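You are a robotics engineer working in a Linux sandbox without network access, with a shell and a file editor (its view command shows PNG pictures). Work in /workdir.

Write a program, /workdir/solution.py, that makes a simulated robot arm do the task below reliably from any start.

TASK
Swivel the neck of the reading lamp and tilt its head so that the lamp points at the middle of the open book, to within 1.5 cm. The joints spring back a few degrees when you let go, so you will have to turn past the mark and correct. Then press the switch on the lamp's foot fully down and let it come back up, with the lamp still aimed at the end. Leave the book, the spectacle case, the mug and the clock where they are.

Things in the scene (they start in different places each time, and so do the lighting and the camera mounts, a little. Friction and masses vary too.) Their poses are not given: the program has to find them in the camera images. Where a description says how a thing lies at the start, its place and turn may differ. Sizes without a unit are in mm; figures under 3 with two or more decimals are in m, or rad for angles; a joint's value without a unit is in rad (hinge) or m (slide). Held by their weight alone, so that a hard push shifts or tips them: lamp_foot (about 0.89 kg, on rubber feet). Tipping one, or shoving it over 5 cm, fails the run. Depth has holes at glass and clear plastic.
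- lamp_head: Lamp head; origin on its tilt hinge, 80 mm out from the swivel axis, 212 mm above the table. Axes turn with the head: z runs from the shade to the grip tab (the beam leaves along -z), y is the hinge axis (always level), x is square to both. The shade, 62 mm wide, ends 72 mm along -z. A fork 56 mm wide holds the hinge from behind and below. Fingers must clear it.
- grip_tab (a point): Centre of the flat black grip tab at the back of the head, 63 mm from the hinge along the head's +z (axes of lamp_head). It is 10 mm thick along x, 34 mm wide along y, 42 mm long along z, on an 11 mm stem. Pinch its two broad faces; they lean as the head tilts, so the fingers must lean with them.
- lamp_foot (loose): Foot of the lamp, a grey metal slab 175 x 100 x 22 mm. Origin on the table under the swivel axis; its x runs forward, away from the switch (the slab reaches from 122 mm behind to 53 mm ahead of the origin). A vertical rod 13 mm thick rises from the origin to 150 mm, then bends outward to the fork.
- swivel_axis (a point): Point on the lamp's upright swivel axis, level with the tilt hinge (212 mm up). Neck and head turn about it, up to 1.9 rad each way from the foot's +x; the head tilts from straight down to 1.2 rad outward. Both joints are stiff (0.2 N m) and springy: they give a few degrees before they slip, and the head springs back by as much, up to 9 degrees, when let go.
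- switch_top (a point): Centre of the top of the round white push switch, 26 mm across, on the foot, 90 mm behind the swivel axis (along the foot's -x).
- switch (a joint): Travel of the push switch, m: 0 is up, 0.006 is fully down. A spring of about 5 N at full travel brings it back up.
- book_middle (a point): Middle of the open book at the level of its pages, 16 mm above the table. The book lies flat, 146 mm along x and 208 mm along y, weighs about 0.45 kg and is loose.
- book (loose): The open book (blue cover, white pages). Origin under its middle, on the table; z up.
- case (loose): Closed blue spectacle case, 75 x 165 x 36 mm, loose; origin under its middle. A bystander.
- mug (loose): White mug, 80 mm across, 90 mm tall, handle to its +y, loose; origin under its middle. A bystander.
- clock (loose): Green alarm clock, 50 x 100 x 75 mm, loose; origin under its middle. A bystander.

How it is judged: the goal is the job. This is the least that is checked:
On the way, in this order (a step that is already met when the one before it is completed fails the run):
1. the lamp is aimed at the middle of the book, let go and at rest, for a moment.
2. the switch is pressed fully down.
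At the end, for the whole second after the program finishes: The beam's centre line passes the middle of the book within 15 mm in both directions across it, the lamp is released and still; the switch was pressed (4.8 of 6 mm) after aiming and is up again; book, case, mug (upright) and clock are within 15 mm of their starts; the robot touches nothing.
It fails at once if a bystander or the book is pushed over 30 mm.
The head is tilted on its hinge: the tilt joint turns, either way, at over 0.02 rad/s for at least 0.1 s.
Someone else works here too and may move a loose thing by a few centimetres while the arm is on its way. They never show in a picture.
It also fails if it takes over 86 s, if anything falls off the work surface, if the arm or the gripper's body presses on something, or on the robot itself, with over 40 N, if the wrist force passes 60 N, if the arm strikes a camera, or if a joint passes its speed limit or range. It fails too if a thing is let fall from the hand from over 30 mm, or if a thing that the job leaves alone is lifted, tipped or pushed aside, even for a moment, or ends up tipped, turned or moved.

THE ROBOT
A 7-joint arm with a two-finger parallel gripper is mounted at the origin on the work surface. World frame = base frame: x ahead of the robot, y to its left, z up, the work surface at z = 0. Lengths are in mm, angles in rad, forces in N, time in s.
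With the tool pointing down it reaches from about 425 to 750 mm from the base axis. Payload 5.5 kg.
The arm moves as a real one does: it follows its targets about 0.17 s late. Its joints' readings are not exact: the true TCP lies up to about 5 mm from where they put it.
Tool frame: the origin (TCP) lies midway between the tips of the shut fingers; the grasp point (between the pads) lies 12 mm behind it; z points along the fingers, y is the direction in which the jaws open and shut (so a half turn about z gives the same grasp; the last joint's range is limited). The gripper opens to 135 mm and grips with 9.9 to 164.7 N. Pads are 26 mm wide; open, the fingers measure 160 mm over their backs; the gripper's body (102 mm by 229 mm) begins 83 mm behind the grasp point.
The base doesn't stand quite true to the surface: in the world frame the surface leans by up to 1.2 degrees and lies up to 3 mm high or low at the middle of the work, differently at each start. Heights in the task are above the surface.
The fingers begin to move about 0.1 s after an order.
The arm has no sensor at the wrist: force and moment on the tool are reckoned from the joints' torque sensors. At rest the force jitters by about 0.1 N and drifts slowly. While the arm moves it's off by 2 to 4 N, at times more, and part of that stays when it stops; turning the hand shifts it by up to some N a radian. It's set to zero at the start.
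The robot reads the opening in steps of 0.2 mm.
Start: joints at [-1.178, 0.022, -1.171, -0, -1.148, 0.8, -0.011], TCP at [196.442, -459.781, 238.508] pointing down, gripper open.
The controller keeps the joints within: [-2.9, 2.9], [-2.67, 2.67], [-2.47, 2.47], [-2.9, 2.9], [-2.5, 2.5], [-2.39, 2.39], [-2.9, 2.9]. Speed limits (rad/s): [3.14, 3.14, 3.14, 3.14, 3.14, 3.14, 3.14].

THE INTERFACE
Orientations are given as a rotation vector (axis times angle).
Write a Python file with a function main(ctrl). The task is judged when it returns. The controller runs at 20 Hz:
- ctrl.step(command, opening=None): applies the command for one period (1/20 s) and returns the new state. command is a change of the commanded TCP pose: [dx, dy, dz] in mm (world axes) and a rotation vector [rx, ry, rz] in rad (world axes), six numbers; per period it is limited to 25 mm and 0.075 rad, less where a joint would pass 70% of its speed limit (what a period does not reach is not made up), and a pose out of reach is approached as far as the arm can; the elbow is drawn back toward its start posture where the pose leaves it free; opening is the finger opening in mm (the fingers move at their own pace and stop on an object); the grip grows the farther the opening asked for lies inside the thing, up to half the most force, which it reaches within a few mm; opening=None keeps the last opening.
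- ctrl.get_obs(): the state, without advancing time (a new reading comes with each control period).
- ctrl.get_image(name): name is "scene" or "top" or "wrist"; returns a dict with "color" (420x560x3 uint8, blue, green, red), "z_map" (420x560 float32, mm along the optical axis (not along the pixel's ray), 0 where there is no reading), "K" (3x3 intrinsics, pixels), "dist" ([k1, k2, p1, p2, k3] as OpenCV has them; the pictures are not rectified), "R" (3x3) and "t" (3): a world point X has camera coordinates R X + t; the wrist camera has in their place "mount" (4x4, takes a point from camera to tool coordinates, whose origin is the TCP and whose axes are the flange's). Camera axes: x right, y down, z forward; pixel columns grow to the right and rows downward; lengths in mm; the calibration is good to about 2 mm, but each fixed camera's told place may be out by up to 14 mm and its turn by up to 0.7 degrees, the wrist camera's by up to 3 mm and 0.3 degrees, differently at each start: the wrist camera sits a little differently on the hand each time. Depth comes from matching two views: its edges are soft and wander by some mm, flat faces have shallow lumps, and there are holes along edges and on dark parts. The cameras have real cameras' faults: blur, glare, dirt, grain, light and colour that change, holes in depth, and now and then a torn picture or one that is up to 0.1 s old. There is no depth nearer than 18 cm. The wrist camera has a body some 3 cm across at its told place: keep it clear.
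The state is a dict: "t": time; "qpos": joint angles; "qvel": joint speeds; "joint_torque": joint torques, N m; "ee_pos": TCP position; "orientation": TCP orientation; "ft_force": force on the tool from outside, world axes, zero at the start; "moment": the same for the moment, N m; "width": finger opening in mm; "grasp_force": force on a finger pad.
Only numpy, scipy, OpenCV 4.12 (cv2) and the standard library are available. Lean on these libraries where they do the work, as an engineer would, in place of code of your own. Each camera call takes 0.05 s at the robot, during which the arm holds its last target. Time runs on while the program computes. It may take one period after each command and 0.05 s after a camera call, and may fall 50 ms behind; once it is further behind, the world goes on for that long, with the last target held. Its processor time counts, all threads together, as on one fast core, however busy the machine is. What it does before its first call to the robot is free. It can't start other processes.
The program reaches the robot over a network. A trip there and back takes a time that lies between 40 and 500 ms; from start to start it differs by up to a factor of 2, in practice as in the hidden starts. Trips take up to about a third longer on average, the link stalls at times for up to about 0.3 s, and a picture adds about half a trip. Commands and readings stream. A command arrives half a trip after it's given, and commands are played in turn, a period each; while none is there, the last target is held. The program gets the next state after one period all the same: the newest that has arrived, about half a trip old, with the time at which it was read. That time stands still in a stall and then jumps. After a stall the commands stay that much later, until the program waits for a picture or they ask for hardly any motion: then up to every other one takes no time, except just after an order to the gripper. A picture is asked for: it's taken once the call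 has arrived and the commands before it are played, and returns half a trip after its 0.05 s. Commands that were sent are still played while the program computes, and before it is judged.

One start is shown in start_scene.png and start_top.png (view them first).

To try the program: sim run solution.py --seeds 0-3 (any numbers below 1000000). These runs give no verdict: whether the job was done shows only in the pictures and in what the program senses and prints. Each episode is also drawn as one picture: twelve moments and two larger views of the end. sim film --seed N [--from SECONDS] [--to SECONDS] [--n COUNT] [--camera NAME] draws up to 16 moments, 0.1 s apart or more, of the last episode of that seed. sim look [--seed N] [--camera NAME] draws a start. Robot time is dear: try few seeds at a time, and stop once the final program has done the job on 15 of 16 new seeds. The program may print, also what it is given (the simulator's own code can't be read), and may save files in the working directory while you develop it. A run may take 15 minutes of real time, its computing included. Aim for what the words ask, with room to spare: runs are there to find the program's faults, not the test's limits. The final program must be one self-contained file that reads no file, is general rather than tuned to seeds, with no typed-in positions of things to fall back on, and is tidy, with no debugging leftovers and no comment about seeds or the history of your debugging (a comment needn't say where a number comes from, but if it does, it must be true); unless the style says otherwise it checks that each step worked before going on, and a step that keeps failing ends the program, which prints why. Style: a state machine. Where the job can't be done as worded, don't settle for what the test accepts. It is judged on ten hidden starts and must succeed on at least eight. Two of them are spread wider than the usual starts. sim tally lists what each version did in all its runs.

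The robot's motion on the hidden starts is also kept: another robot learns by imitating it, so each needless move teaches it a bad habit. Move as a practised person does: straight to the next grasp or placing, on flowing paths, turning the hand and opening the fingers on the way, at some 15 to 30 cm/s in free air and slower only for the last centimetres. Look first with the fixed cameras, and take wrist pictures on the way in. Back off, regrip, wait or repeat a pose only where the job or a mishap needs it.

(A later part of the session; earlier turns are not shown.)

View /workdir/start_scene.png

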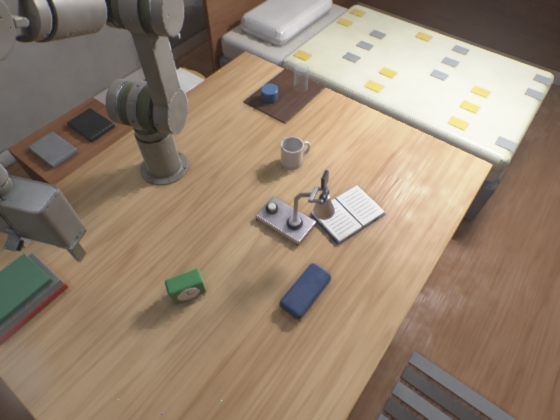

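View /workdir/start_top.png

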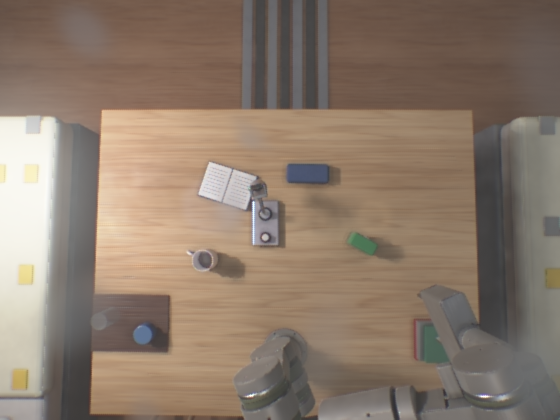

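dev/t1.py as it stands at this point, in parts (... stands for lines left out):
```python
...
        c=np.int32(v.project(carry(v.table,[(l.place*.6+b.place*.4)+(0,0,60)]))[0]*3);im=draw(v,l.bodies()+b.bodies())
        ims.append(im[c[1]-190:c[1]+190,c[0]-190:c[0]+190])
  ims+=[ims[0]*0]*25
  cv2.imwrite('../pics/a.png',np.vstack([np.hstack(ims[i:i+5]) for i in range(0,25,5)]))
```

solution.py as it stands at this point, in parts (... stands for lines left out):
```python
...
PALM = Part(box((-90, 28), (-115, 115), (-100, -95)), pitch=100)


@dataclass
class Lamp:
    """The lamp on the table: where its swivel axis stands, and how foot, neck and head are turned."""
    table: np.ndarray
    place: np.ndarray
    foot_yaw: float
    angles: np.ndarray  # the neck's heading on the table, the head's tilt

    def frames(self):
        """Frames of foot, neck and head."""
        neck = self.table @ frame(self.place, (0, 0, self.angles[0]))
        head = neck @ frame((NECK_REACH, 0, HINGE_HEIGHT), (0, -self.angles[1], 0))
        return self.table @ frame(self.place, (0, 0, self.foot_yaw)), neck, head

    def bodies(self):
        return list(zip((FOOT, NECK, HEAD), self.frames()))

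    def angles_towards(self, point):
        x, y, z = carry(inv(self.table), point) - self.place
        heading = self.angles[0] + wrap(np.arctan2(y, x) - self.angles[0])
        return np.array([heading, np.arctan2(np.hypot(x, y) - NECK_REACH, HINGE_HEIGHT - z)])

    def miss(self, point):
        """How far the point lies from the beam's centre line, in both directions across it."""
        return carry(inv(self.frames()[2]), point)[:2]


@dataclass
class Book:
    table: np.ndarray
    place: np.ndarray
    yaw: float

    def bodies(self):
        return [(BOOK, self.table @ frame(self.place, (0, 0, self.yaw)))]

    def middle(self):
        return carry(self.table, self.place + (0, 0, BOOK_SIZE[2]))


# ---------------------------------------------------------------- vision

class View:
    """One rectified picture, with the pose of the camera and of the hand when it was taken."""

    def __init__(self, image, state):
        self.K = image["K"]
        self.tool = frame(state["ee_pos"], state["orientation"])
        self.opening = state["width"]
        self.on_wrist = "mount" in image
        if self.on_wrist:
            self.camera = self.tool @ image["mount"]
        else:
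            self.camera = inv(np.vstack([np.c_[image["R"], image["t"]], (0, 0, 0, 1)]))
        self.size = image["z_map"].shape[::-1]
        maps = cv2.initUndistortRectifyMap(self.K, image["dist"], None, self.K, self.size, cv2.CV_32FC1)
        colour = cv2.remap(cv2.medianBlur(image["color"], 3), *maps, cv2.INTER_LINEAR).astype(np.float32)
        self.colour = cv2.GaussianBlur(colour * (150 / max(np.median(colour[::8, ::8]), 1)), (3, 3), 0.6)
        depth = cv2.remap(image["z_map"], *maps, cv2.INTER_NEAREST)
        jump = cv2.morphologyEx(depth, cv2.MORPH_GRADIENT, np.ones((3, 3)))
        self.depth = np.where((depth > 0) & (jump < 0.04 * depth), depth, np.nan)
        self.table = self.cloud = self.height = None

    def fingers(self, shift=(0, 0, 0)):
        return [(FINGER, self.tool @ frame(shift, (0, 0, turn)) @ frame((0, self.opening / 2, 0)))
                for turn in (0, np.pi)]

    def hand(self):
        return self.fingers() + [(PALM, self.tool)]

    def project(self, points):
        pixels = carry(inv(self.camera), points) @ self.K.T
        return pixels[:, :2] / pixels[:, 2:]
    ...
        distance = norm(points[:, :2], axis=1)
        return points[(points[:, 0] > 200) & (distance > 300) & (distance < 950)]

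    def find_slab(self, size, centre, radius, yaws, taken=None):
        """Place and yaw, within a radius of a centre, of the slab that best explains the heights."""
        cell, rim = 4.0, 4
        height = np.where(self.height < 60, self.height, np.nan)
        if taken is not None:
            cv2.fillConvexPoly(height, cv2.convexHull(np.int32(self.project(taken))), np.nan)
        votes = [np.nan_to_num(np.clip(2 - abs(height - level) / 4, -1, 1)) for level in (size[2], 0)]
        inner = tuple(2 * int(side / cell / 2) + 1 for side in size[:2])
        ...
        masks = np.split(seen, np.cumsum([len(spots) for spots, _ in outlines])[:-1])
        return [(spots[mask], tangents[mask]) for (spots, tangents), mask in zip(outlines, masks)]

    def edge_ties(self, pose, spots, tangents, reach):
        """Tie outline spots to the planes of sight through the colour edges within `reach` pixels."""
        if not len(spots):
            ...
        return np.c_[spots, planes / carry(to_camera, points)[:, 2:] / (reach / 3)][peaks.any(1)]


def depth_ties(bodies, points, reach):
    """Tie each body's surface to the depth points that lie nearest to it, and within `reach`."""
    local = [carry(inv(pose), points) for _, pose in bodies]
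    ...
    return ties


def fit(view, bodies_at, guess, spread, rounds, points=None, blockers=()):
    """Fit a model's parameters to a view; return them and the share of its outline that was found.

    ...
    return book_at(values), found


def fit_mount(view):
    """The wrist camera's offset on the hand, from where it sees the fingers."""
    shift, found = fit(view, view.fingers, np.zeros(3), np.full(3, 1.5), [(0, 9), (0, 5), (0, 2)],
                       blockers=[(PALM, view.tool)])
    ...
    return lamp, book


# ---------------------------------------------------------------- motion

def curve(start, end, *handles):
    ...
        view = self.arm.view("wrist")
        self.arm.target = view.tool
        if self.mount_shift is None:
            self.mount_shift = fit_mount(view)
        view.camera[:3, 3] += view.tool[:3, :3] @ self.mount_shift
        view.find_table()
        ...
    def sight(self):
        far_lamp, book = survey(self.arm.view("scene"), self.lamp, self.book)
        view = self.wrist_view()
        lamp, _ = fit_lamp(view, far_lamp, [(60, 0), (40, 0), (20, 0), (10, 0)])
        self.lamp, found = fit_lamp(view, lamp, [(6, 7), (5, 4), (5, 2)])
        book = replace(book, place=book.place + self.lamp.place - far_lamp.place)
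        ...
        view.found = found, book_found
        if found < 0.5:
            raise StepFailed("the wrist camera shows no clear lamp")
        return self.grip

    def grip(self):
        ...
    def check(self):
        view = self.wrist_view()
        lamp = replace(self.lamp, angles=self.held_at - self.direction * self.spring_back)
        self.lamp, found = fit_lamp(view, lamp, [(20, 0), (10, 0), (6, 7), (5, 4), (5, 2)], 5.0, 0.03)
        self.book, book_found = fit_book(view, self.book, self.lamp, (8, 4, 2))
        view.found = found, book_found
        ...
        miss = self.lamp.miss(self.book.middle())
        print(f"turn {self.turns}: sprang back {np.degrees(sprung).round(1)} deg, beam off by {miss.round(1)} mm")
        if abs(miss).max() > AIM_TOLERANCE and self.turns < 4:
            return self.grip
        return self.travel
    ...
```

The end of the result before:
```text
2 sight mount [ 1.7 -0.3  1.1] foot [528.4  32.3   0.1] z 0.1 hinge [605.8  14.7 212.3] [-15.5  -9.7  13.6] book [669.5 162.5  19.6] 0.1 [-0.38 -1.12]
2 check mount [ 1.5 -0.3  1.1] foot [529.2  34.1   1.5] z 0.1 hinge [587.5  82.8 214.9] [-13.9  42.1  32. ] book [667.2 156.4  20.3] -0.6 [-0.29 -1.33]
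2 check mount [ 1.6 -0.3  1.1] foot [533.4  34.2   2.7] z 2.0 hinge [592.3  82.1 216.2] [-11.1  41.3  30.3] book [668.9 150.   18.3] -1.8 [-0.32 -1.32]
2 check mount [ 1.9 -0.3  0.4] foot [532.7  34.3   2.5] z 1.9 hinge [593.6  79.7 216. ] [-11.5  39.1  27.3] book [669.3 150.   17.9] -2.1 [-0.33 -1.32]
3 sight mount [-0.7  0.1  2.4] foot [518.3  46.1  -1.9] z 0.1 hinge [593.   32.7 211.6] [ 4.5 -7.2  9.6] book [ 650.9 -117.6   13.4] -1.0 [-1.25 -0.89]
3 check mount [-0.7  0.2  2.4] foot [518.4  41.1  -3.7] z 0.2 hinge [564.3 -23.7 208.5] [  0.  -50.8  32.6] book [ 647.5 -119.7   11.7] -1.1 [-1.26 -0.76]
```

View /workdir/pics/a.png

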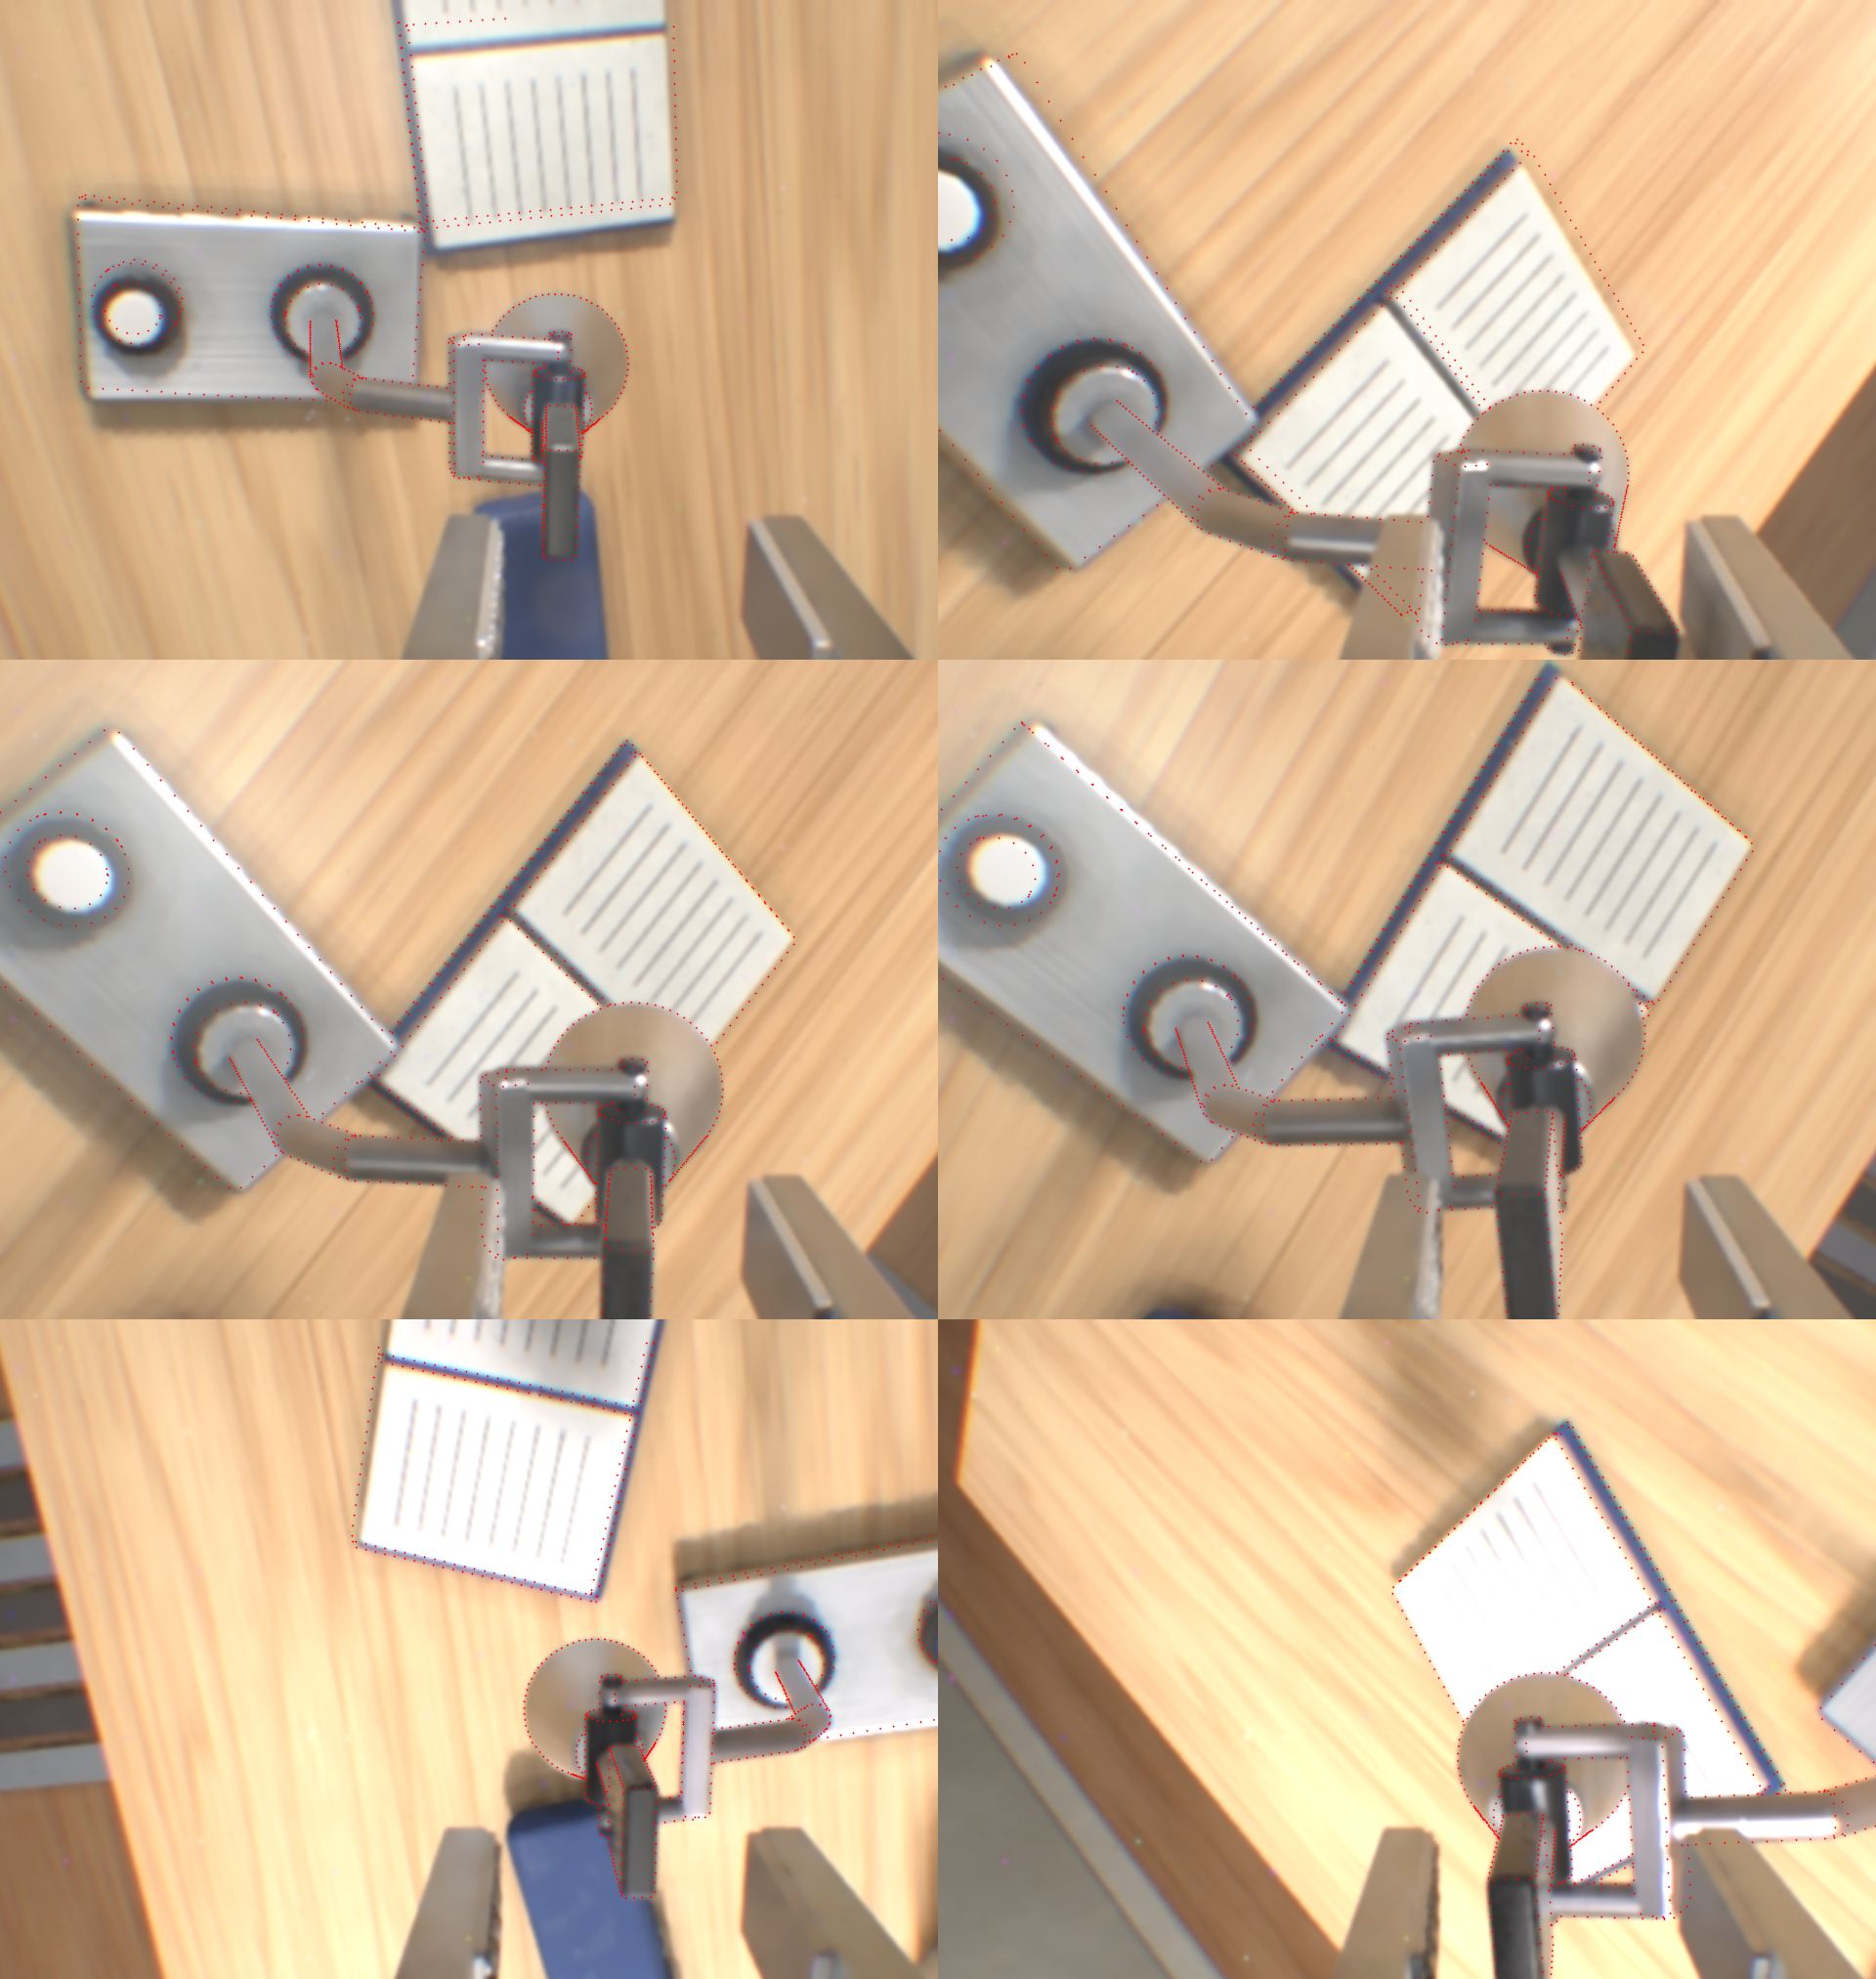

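```bash
cd /workdir; python3 - <<'E'
s=open('solution.py').read()
a=s.index("    def edge_ties(self");b=s.index("def depth_ties(")
s=s[:a]+'''    def slopes(self, pose, spots, tangents, offsets):
        """The spots' pixels, the outline's normals, and the change of colour at offsets along them."""
        pixels = self.project(carry(pose, spots))
        along = unit(self.project(carry(pose, spots + tangents)) - pixels)
        across = along[:, ::-1] * (1, -1)
        if not len(spots):
            return pixels, across, np.empty((0, len(offsets)))
        line = np.float32(pixels[:, None] + offsets[:, None] * across[:, None])
        half = np.float32(across[:, None] / 2)
        before, after = (cv2.remap(self.colour, side, None, cv2.INTER_CUBIC, borderMode=cv2.BORDER_REPLICATE)
                         for side in (line - half, line + half))
        return pixels, across, np.sqrt((after - before) ** 2 @ np.ones(3, np.float32))

    def edge_ties(self, pose, spots, tangents, reach):
        """Tie outline spots to the planes of sight through the colour edges within `reach` pixels."""
        offsets = np.arange(-reach - 0.5, reach + 0.51, 0.25)
        pixels, across, slope = self.slopes(pose, spots, tangents, offsets)
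        middle, offsets = slope[:, 1:-1], offsets[1:-1]
        peaks = middle * ((middle >= slope[:, 2:]) & (middle > slope[:, :-2]) & (middle > 7))
        pixels += offsets[(np.sqrt(peaks) * np.exp(-(offsets / reach) ** 2)).argmax(1), None] * across
        to_camera = inv(self.camera)
        planes = np.c_[across, -dots(across, pixels)] @ self.K @ to_camera[:3]
        return np.c_[spots, planes / carry(to_camera @ pose, spots)[:, 2:] / (reach / 3)][peaks.any(1)]

    def clarity(self, bodies, blockers):
        """How much stronger the colour edges are on the bodies' outline than beside it (1: no match)."""
        offsets = np.array([0, -7, -5, -3, 3, 5, 7])
        strength = np.sqrt(np.vstack([self.slopes(pose, *outline, offsets)[2] for (_, pose), outline
                                      in zip(bodies, self.visible_outlines(bodies, blockers))]))
        return strength[:, 0].mean() / (strength[:, 1:].mean() + 1e-6) if len(strength) > 25 else 0.0


'''+s[b:]
a=s.index("def fit(view");b=s.index("# ---------------------------------------------------------------- motion")
s=s[:a]+'''def scan(view, model, choices, blockers):
    """The model with that mix of changes which lays its outline on the strongest colour edges.

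    `choices` maps the indices of some of its values to the small changes to try for each.
    """
    bodies, nudge = model.bodies(), 1e-4
    nudged = [model.changed(nudge * np.eye(model.FREEDOMS)[index]).bodies() for index in choices]
    trials = np.stack(np.meshgrid(*choices.values()), -1).reshape(-1, len(choices))
    scores = -1e-3 * norm(trials / trials.std(0), axis=1)
    for k, (spots, tangents) in enumerate(view.visible_outlines(bodies, blockers)):
        offsets = np.arange(-50, 50.1, 0.5) if view.on_wrist else np.arange(-12, 12.1, 0.5)
        pixels, across, slope = view.slopes(bodies[k][1], spots, tangents, offsets)
        rates = np.array([dots(view.project(carry(other[k][1], spots)) - pixels, across) for other in nudged])
        columns = np.clip(2 * (trials @ rates / nudge - offsets[0]) + 0.5, 0, len(offsets) - 1).astype(int)
        scores += np.sqrt(slope).take(columns + len(offsets) * np.arange(len(spots))).sum(1)
    change = np.zeros(model.FREEDOMS)
    change[list(choices)] = trials[scores.argmax()]
    return model.changed(change)


def fit(view, model, spread, rounds, blockers, points=None):
    """The model fitted to a view; `spread` says how far each of its values may be expected to change.

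    Each round names a reach for depth points (mm) and one for colour edges (pixels). A tie is a
    spot on a body and a weighted plane in the world on which that spot should lie.
    """
    change = np.zeros(model.FREEDOMS)
    for depth_reach, edge_reach in rounds:
        bodies = model.changed(change * spread).bodies()
        ties = depth_ties(bodies, points, depth_reach) if depth_reach else [np.empty((0, 7))] * len(bodies)
        if edge_reach:
            ties = [np.vstack([tie, view.edge_ties(pose, *outline, edge_reach)])
                    for tie, (_, pose), outline in zip(ties, bodies, view.visible_outlines(bodies, blockers))]
        terms = [(tie[:, 3:, None] * np.c_[tie[:, :3], np.ones(len(tie))][:, None]).reshape(-1, 16)
                 for tie in ties]

        def residuals(trial):
            errors = np.concatenate([term @ pose.ravel() for term, (_, pose)
                                     in zip(terms, model.changed(trial * spread).bodies())])
            return np.concatenate([np.sign(errors) * np.sqrt(np.log1p(errors ** 2)), trial])

        change = least_squares(residuals, change, method="lm", ftol=2e-3).x
    return model.changed(change * spread)


def steps(most, step):
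    return step * np.arange(-round(most / step), round(most / step) + 1)


def lamp_points(view, lamp):
    """A sample of the depth points on the neck and head of a lamp that stands about here."""
    points = carry(view.table, view.tall_points())
    points = points[norm(points - lamp.frames()[2][:3, 3], axis=1) < 170]
    if len(points) < 20:
        raise StepFailed("the lamp is not in the picture")
    return points[::len(points) // 500 + 1]


def survey(view, lamp=None, book=None):
    """Find lamp and book with a fixed camera, from scratch or near where they were last seen."""
    view.find_table()
    if lamp is None:
        tall = view.tall_points()
        if len(tall) < 20:
            raise StepFailed("the lamp is not in the picture")
        head, any_yaw = np.median(tall, 0), np.arange(0, np.pi, 0.1)
        book = Book(view.table, *view.find_slab(BOOK_SIZE, head, 350, any_yaw))
        middle, yaw = view.find_slab(SLAB_SIZE, head, 150, any_yaw, book)
        ends = [(carry(frame(middle, (0, 0, turn)), (-SLAB_MIDDLE, 0, 0)), turn) for turn in (yaw, yaw - np.pi)]
        place, yaw = min(ends, key=lambda end: abs(norm((head - end[0])[:2]) - NECK_REACH))
        angles = np.array([np.arctan2(head[1] - place[1], head[0] - place[0]), MOST_TILT / 3])
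    else:
        book = Book(view.table, *view.find_slab(BOOK_SIZE, book.place, 110, book.yaw + steps(0.4, 0.08)))
        middle = carry(frame(lamp.place, (0, 0, lamp.foot_yaw)), (SLAB_MIDDLE, 0, 0))
        middle, yaw = view.find_slab(SLAB_SIZE, middle, 100, lamp.foot_yaw + steps(0.4, 0.08), book)
        place, angles = carry(frame(middle, (0, 0, yaw)), (-SLAB_MIDDLE, 0, 0)), lamp.angles
    lamp = Lamp(view.table, place, yaw, angles)
    points, hand = lamp_points(view, lamp), view.hand()
    lamp = fit(view, lamp, (0.1, 0.1, 0.1, 0.01, 0.3, 0.3), [(30, 0), (30, 0)], hand, points)
    foot = scan(view, Foot(view.table, place, yaw), {0: steps(16, 2), 1: steps(16, 2), 3: steps(0.14, 0.028)},
                lamp.bodies()[1:] + hand)
    lamp = fit(view, replace(lamp, place=foot.place, foot_yaw=foot.yaw), (0.1, 0.1, 0.1, 0.01, 0.3, 0.3),
               [(30, 0), (30, 0)], hand, points)
    lamp = scan(view, lamp, {2: steps(4, 2), 4: steps(0.15, 0.025), 5: steps(0.15, 0.03)}, hand)
    lamp = fit(view, lamp, (3, 3, 1, 0.05, 0.1, 0.1), [(0, 2), (0, 1.5)], hand)
    book = refine_book(view, book, lamp, 12, 0.1)
    view.found = view.clarity(lamp.bodies(), hand), view.clarity(book.bodies(), lamp.bodies() + hand)
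    return lamp, book


def refine_book(view, book, lamp, most_shift, most_turn):
    blockers = lamp.bodies() + view.hand()
    book = Book(view.table, book.place * (1, 1, 0), book.yaw)
    book = scan(view, book, {0: steps(most_shift, 2), 1: steps(most_shift, 2), 3: steps(most_turn, 0.025)}, blockers)
    return fit(view, book, (5, 5, 0.5, 0.05), [(0, 3), (0, 2), (0, 1.5)], blockers)


def refine_lamp(view, lamp, depth_reaches, place_spread):
    """Fit the lamp to a wrist picture: first to its depth, then to its edges too."""
    lamp = replace(lamp, table=view.table, place=lamp.place * (1, 1, 0))
    points, hand = lamp_points(view, lamp), view.hand()
    lamp = fit(view, lamp, (place_spread, place_spread, 1, 0.01, 0.3, 0.3),
               [(reach, 0) for reach in depth_reaches], hand, points)
    return fit(view, lamp, (5, 5, 1, 0.02, 0.1, 0.1), [(6, 7), (5, 4), (5, 3), (5, 2)], hand, points)


def find_mount_shift(view):
    """How far the wrist camera sits from its told place on the hand, from where it sees the fingers."""
    palm = [(PALM, view.tool)]
    fingers = scan(view, view.fingers, {0: steps(4, 0.5), 1: steps(4, 0.5), 2: steps(3, 1)}, palm)
    fingers = fit(view, fingers, (1.5, 1.5, 1.5), [(0, 3), (0, 2)], palm)
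    view.fc = view.clarity(fingers.bodies(), palm)
    return -fingers.shift


'''+s[b:]
a=s.index("    def fingers(self");b=s.index("    def project(")
s=s[:a]+'''    def hand(self):
        return self.fingers.bodies() + [(PALM, self.tool)]

'''+s[b:]
s=s.replace('self.opening = state["width"]','self.fingers = Fingers(self.tool, state["width"], np.zeros(3))')
s=s.replace("yaws, taken=None):","yaws, book=None):").replace('''        if taken is not None:
            cv2.fillConvexPoly(height, cv2.convexHull(np.int32(self.project(taken))), np.nan)''','''        if book is not None:
            taken = self.project(carry(book.pose(), BOOK.spots))
            cv2.fillConvexPoly(height, cv2.convexHull(np.int32(taken)), 0)''')
a=s.index("@dataclass\nclass Book");b=s.index("# ---------------------------------------------------------------- vision")
s=s[:a]+'''@dataclass
class Foot:
    """The lamp's foot alone, lying on the table."""
    table: np.ndarray
    place: np.ndarray
    yaw: float
    FREEDOMS = 4
    PART = FOOT

    def changed(self, change):
        return type(self)(self.table, self.place + change[:3], self.yaw + change[3])

    def pose(self):
        return self.table @ frame(self.place, (0, 0, self.yaw))

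    def bodies(self):
        return [(self.PART, self.pose())]


class Book(Foot):
    PART = BOOK

    def middle(self):
        return carry(self.pose(), (0, 0, BOOK_SIZE[2]))


@dataclass
class Fingers:
    tool: np.ndarray
    opening: float
    shift: np.ndarray
    FREEDOMS = 3

    def changed(self, change):
        return Fingers(self.tool, self.opening, self.shift + change)

    def bodies(self):
        return [(FINGER, self.tool @ frame(self.shift, (0, 0, turn)) @ frame((0, self.opening / 2, 0)))
                for turn in (0, np.pi)]


'''+s[b:]
s=s.replace('''the head's tilt

    def frames''','''the head's tilt
    FREEDOMS = 6

    def changed(self, change):
        return Lamp(self.table, self.place + change[:3], self.foot_yaw + change[3], self.angles + change[4:])

    def frames''')
s=s.replace("(1, 16))","(4, 16))")
s=s.replace("fit_mount(view)\n        view","find_mount_shift(view)\n        view")
a=s.index("        lamp, _ = fit_lamp(view, far_lamp");b=s.index("        return self.grip")
s=s[:a]+'''        self.lamp = refine_lamp(view, far_lamp, (60, 40, 20, 10), 30)
        book = replace(book, place=book.place + self.lamp.place - far_lamp.place)
        self.book = refine_book(view, book, self.lamp, 12, 0.05)
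        self.switch_height = carry(self.lamp.frames()[0], SWITCH_TOP)[2]
'''+s[b:]
a=s.index("        self.lamp, found = fit_lamp(view, lamp, [(20");b=s.index("        sprung =")
s=s[:a]+'''        self.lamp = refine_lamp(view, lamp, (20, 10), 2)
        self.book = refine_book(view, self.book, self.lamp, 30, 0.075)
'''+s[b:]
open('solution.py','w').write(s)
E
cd dev; cat > rp.py <<'E'
from t1 import *
np.set_printoptions(suppress=True,linewidth=200)
ims=[];show=sys.argv[2] if len(sys.argv)>2 else 'wrist'
for s in sys.argv[1].split(','):
    L=load('r'+s);marks=L['marks'];shift=None;l=b=None
    for n,st,im,o in L['ims']:
        if st=='verify' and n!='scene': continue
        t=time.process_time();v=View(im,o);x=''
        if n!='wrist': l,b=survey(v,l,b)
        else:
            if shift is None: shift=find_mount_shift(v);x=(shift.round(1),round(v.clarity(v.fingers.changed(-shift).bodies(),[(PALM,v.tool)]),2))
            v.camera[:3,3]+=v.tool[:3,:3]@shift;v.find_table()
            if st=='sight':
                l2=refine_lamp(v,l,(60,40,20,10),30);b=refine_book(v,replace(b,place=b.place+l2.place-l.place),l2,12,.05);l=l2
                side=np.sign(wrap(l.angles_towards(b.middle())[0]-l.foot_yaw))
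            else:
                a=side*(inv(l.table)@v.tool)[:3,1];held=np.array([np.arctan2(a[1],a[0]),np.arcsin(a[2])]);d=held-l.angles
                l=refine_lamp(v,replace(l,angles=held-np.clip(d,-USUAL_SPRING_BACK,USUAL_SPRING_BACK)),(20,10),2);b=refine_book(v,b,l,30,.075)
        t=time.process_time()-t
        print(s,st[:5],n[:3],'foot',l.frames()[0][:3,3].round(1),'z %.1f %.1f'%(l.place[2],b.place[2]),np.degrees([l.foot_yaw,*l.angles,b.yaw%np.pi]).round(1),'rel',(b.place-l.place)[:2].round(1),'miss',l.miss(b.middle()).round(1),'cl %.2f %.2f t%.2f'%(v.clarity(l.bodies(),v.hand()),v.clarity(b.bodies(),l.bodies()+v.hand()),t),x)
        if n in show or st in show: ims.append(draw(v,l.bodies()+b.bodies())[:900,100:1380] if n=='wrist' else draw(v,l.bodies()+b.bodies(),4)[400:1300,600:1880])
ims+=[ims[0]*0]
cv2.imwrite('../pics/a.png',cv2.resize(np.vstack([np.hstack(ims[i:i+2]) for i in range(0,len(ims)-1,2)]),None,fx=.75,fy=.75,interpolation=cv2.INTER_AREA))
E
export OMP_NUM_THREADS=1 OPENBLAS_NUM_THREADS=1; python3 t1.py; python3 rp.py 0,1,3,4;python3 rp.py 2
```

View /workdir/pics/a.png

```text
0 top [516.5 -24.    4.1] [-14.7  -5.5  15.9] [182.9 146.3  -4.1] [11.2 38.7 37.6] [1.6  2.45] 0.17
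0 scene [503.7 -25.8  -3.3] [-14.6  -6.4  15.5] [180.6 144.7   3.4] [10.9 38.7 38.2] [2.03 2.06] 0.14
1 top [548.   11.5   3.5] [13.9  8.7 10.2] [111.8 191.2  -3.8] [165.9  59.7  35.3] [1.45 2.88] 0.2
1 scene [563.1  -7.8   0.2] [13.4  8.5  9.6] [103.6 194.   -0. ] [166.6  61.9  35.5] [1.9  2.36] 0.21
2 top [539.6  29.    2.5] [-12.5  -8.7  12.4] [144.7 118.5  -2.5] [177.8  39.3  28.3] [1.48 2.4 ] 0.18
2 scene [521.9  40.5   0.4] [-11.5  -9.1  13.3] [134.  117.4  -0.2] [-2.2 41.2 26.6] [1.88 2.  ] 0.18
3 top [519.2  28.6   4.8] [ 1.2 -9.   7.6] [ 130.9 -161.    -4.9] [156.8 -50.9  32.4] [1.53 2.43] 0.2
3 scene [518.3  37.9   1.1] [ 2.4 -7.5  9.5] [ 132.6 -163.4   -1.3] [160.6 -50.9  33.5] [1.92 2.08] 0.18
4 top [555.5 -64.1   1. ] [-13.3  -8.2  11.9] [183.  115.8  -1.1] [170.6  32.3  34.7] [1.51 2.64] 0.18
4 scene [554.8 -64.8  -2.8] [-12.1  -8.9   9.1] [171.1 116.2   3.1] [170.6  34.2  33.3] [1.94 2.04] 0.2
5 top [499.  126.3   3.8] [ -6.5 -19.5   3.1] [141.1 130.7  -4.1] [21.8 42.8 29.3] [1.5  2.73] 0.12
5 scene [494.2 120.2   0.3] [ -6.1 -16.1   9.2] [140.7 130.3  -0.5] [23.  42.8 29.6] [1.72 2.45] 0.12
6 top [531.4  -0.5   4. ] [-3.7 10.6 11.3] [  94.6 -157.1   -4.3] [154.5 -58.9  27.3] [1.54 2.36] 0.12
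6 scene [538.6   6.9  -0.7] [-3.4  9.3 12.2] [  88.4 -152.3    0.2] [155.5 -59.9  26.1] [2.01 2.24] 0.14
7 top [546.2 137.5   0.6] [ -7.7 -13.2  14.4] [  97.  -198.4   -0.8] [170.4 -63.9  35.6] [1.55 2.5 ] 0.13
7 scene [540.8 145.   -3.2] [ -8.6 -13.3  14.9] [  85.7 -198.2    3. ] [170.1 -66.6  35.2] [2.04 1.94] 0.13
8 top [514.3  15.9   4.6] [ 7.5 16.7  7.7] [ 144.4 -167.4   -4.6] [  7.3 -49.2  35.1] [1.48 2.23] 0.12
8 scene [529.6  14.1  -2.8] [ 7.9 17.9  9.2] [ 136.  -166.8    2.6] [  7.2 -50.8  35. ] [1.95 2.09] 0.14
9 top [576.5  54.7   5.1] [ 7.5 12.6 15.7] [ 156.9 -177.9   -5.6] [  3.8 -48.6  37.9] [1.59 3.58] 0.18
9 scene [556.2  56.9   0.2] [ 8.3 14.2 15.5] [ 153.5 -176.3   -0.3] [  4.7 -49.   38.1] [1.89 2.15] 0.19
10 top [519.1  -0.6   0.3] [-11.1  -9.5   6.5] [ 119.2 -199.9   -0.2] [ 15.6 -59.2  37.9] [1.57 2.33] 0.17
10 scene [528.8   6.5  -0.5] [-10.5 -10.    5.9] [ 110.4 -204.7    0.4] [ 15.9 -61.7  37.9] [1.9  2.22] 0.21
11 top [526.6  18.6   4.6] [10.3  1.4  9.5] [ 140.3 -135.9   -5. ] [  6.8 -44.1  29.8] [1.41 2.85] 0.17
11 scene [530.3   9.9  -0.1] [10.6  2.8 10.3] [ 133.2 -137.2    0.5] [  7.  -45.8  29.6] [1.85 2.07] 0.17
0 look top foot [516.6 -23.9  14.2] z 4.0 -0.1 [-14.7  -5.4  15.7  11.1] rel [183. 146.] miss [ 31.  162.5] cl 1.60 2.47 t0.19 
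0 sight sce foot [505.3 -28.   22.8] z 1.8 0.1 [-14.7  -7.   15.8  10.9] rel [179.4 144.9] miss [ 23.5 165.6] cl 1.98 1.99 t0.13 
0 sight wri foot [508.3 -20.9   2.9] z 0.9 -0.0 [-14.2  -6.4  15.8  10.9] rel [176.3 145.6] miss [ 22.3 164.3] cl 2.07 1.96 t0.12 (array([ 1.3, -0.8,  1.1]), np.float32(3.26))
0 check wri foot [510.5 -22.3   5.2] z 0.9 -0.7 [-14.3  36.8  37.   11.2] rel [176.7 145.7] miss [-0.2 11. ] cl 2.12 1.93 t0.15 
0 check wri foot [512.7 -24.3   4.9] z 0.9 -0.5 [-14.7  40.8  36.9  11. ] rel [174.6 147.6] miss [ 0.4 -2.3] cl 2.31 1.89 t0.12 
1 look top foot [549.3  11.4 -16.1] z -3.5 -0.3 [ 13.5   8.8  10.1 165.9] rel [110.4 191.9] miss [ 23.6 172.8] cl 1.45 2.89 t0.17 
1 sight sce foot [563.5  -8.8  -2.5] z 1.7 0.2 [ 13.3   8.6   9.6 166.1] rel [102.6 195. ] miss [ 16.7 177.5] cl 1.89 2.25 t0.12 
1 sight wri foot [558.3  -4.   -1.1] z 0.5 -0.2 [ 13.    8.5  10.1 165.8] rel [112.7 193.1] miss [ 24.5 174.4] cl 1.83 1.62 t0.12 (array([0.6, 2.3, 2. ]), np.float32(3.63))
1 check wri foot [559.8  -3.6   1.2] z 0.3 -1.1 [ 14.   60.6  38.8 165.8] rel [115.9 192.9] miss [-10.9  -6.4] cl 2.30 1.61 t0.16 
1 check wri foot [559.6  -2.9   0.9] z 0.6 -1.4 [ 13.   60.7  38.5 165.7] rel [115.7 192.6] miss [-10.3  -6.8] cl 2.23 1.63 t0.12 
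1 check wri foot [559.4  -2.8   0.7] z 0.7 -1.3 [ 13.   60.7  36.1 165.6] rel [115.6 192.4] miss [-0.2 -6.8] cl 2.21 1.66 t0.11 
1 verif sce foot [563.9  -9.4  -1.8] z 2.3 0.2 [ 13.5  61.2  36.2 165.9] rel [102.7 195.5] miss [-3.2  4.1] cl 1.81 2.20 t0.12 
3 look top foot [519.3  28.7   5.8] z 3.1 0.2 [  1.3  -8.7   8.2 160.2] rel [ 136.6 -161.4] miss [  50.1 -139. ] cl 1.56 2.32 t0.18 
3 sight sce foot [517.3  39.   -9.5] z -0.8 -0.1 [  2.5  -7.4   9.6 160.7] rel [ 125.5 -161.7] miss [  31.6 -144.1] cl 1.89 2.12 t0.13 
3 sight wri foot [518.3  46.8  -1.8] z 0.2 0.2 [  4.7  -7.7   9.6 160.2] rel [ 130.5 -163.5] miss [  37.5 -144.5] cl 1.92 2.16 t0.12 (array([-0.7,  0.2,  2.4]), np.float32(3.92))
3 check wri foot [518.3  41.1  -3.7] z 0.2 -1.1 [  0.7 -50.8  32.6 160. ] rel [ 129.7 -160.7] miss [ 0.1 -1.2] cl 2.04 1.80 t0.12 
3 verif sce foot [520.2  35.6  -6.8] z 2.0 -0.1 [ -1.5 -51.   30.4 160.6] rel [ 122.3 -158.1] miss [ 3.1 -4.4] cl 1.89 2.15 t0.15 
4 look top foot [556.2 -64.1 -10.5] z -3.5 -0.2 [-13.2  -9.2   9.3 169.7] rel [181.8 115. ] miss [ 49.1 142.4] cl 1.53 2.67 t0.17 
4 sight sce foot [555.6 -66.1  11.6] z 0.6 0.3 [-12.2  -9.1   9.1 170.8] rel [170.2 117.7] miss [ 37.7 143.1] cl 1.92 2.06 t0.13 
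4 sight wri foot [566.7 -62.2   2.9] z 1.0 0.3 [-12.3  -9.6   9.4 170.6] rel [175.9 116.9] miss [ 40.7 144.7] cl 1.97 1.73 t0.12 (array([-1.1,  0.1, -1.5]), np.float32(3.08))
4 check wri foot [568.8 -62.3   5.4] z 1.1 -0.7 [-12.3  33.2  34.2 170.6] rel [176.9 116.9] miss [-1.8  0.9] cl 2.06 1.72 t0.15 
4 verif sce foot [555.6 -65.8  11.2] z -0.2 -0.2 [-11.7  34.   33.6 171.5] rel [172.3 119.8] miss [-0.4  2.8] cl 1.94 2.06 t0.13 
2 look top foot [539.7  28.9   7.9] z -3.2 -0.1 [-12.6  -8.5  13.1 177.4] rel [144.3 118.7] miss [  0.2 138.8] cl 1.48 2.40 t0.19 
2 sight sce foot [522.   40.3  -3.2] z 0.2 0.2 [-11.8  -8.9  13.2 177.9] rel [134.1 117.5] miss [-11.2 136.7] cl 1.87 1.99 t0.13 
2 sight wri foot [528.6  32.2  -0.7] z -0.2 0.7 [-11.9  -9.7  13.6 177.4] rel [138.7 117.8] miss [ -9.9 139.5] cl 1.85 1.64 t0.13 (array([ 1.7, -0.2,  1.7]), np.float32(3.22))
2 check wri foot [530.   34.2   0.7] z -0.2 -1.1 [-10.   42.3  31.9 177.4] rel [138.  115.5] miss [-19.5  -7.4] cl 2.09 1.71 t0.14 
2 check wri foot [533.3  34.5   2.3] z 2.1 -1.8 [-10.8  41.1  30.3 178.8] rel [136.3 115.9] miss [-15.4  -2.3] cl 1.77 1.74 t0.13 
2 check wri foot [532.9  34.4   1.9] z 1.9 -1.6 [-11.4  39.   27.3 178.7] rel [137.  115.7] miss [-3.2  3.6] cl 1.72 1.58 t0.12 
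2 verif sce foot [527.   43.   -3.1] z 0.2 0.2 [-13.5  40.3  26.6 178.6] rel [130.1 114.9] miss [-4.2  3.5] cl 1.81 2.08 t0.13
```

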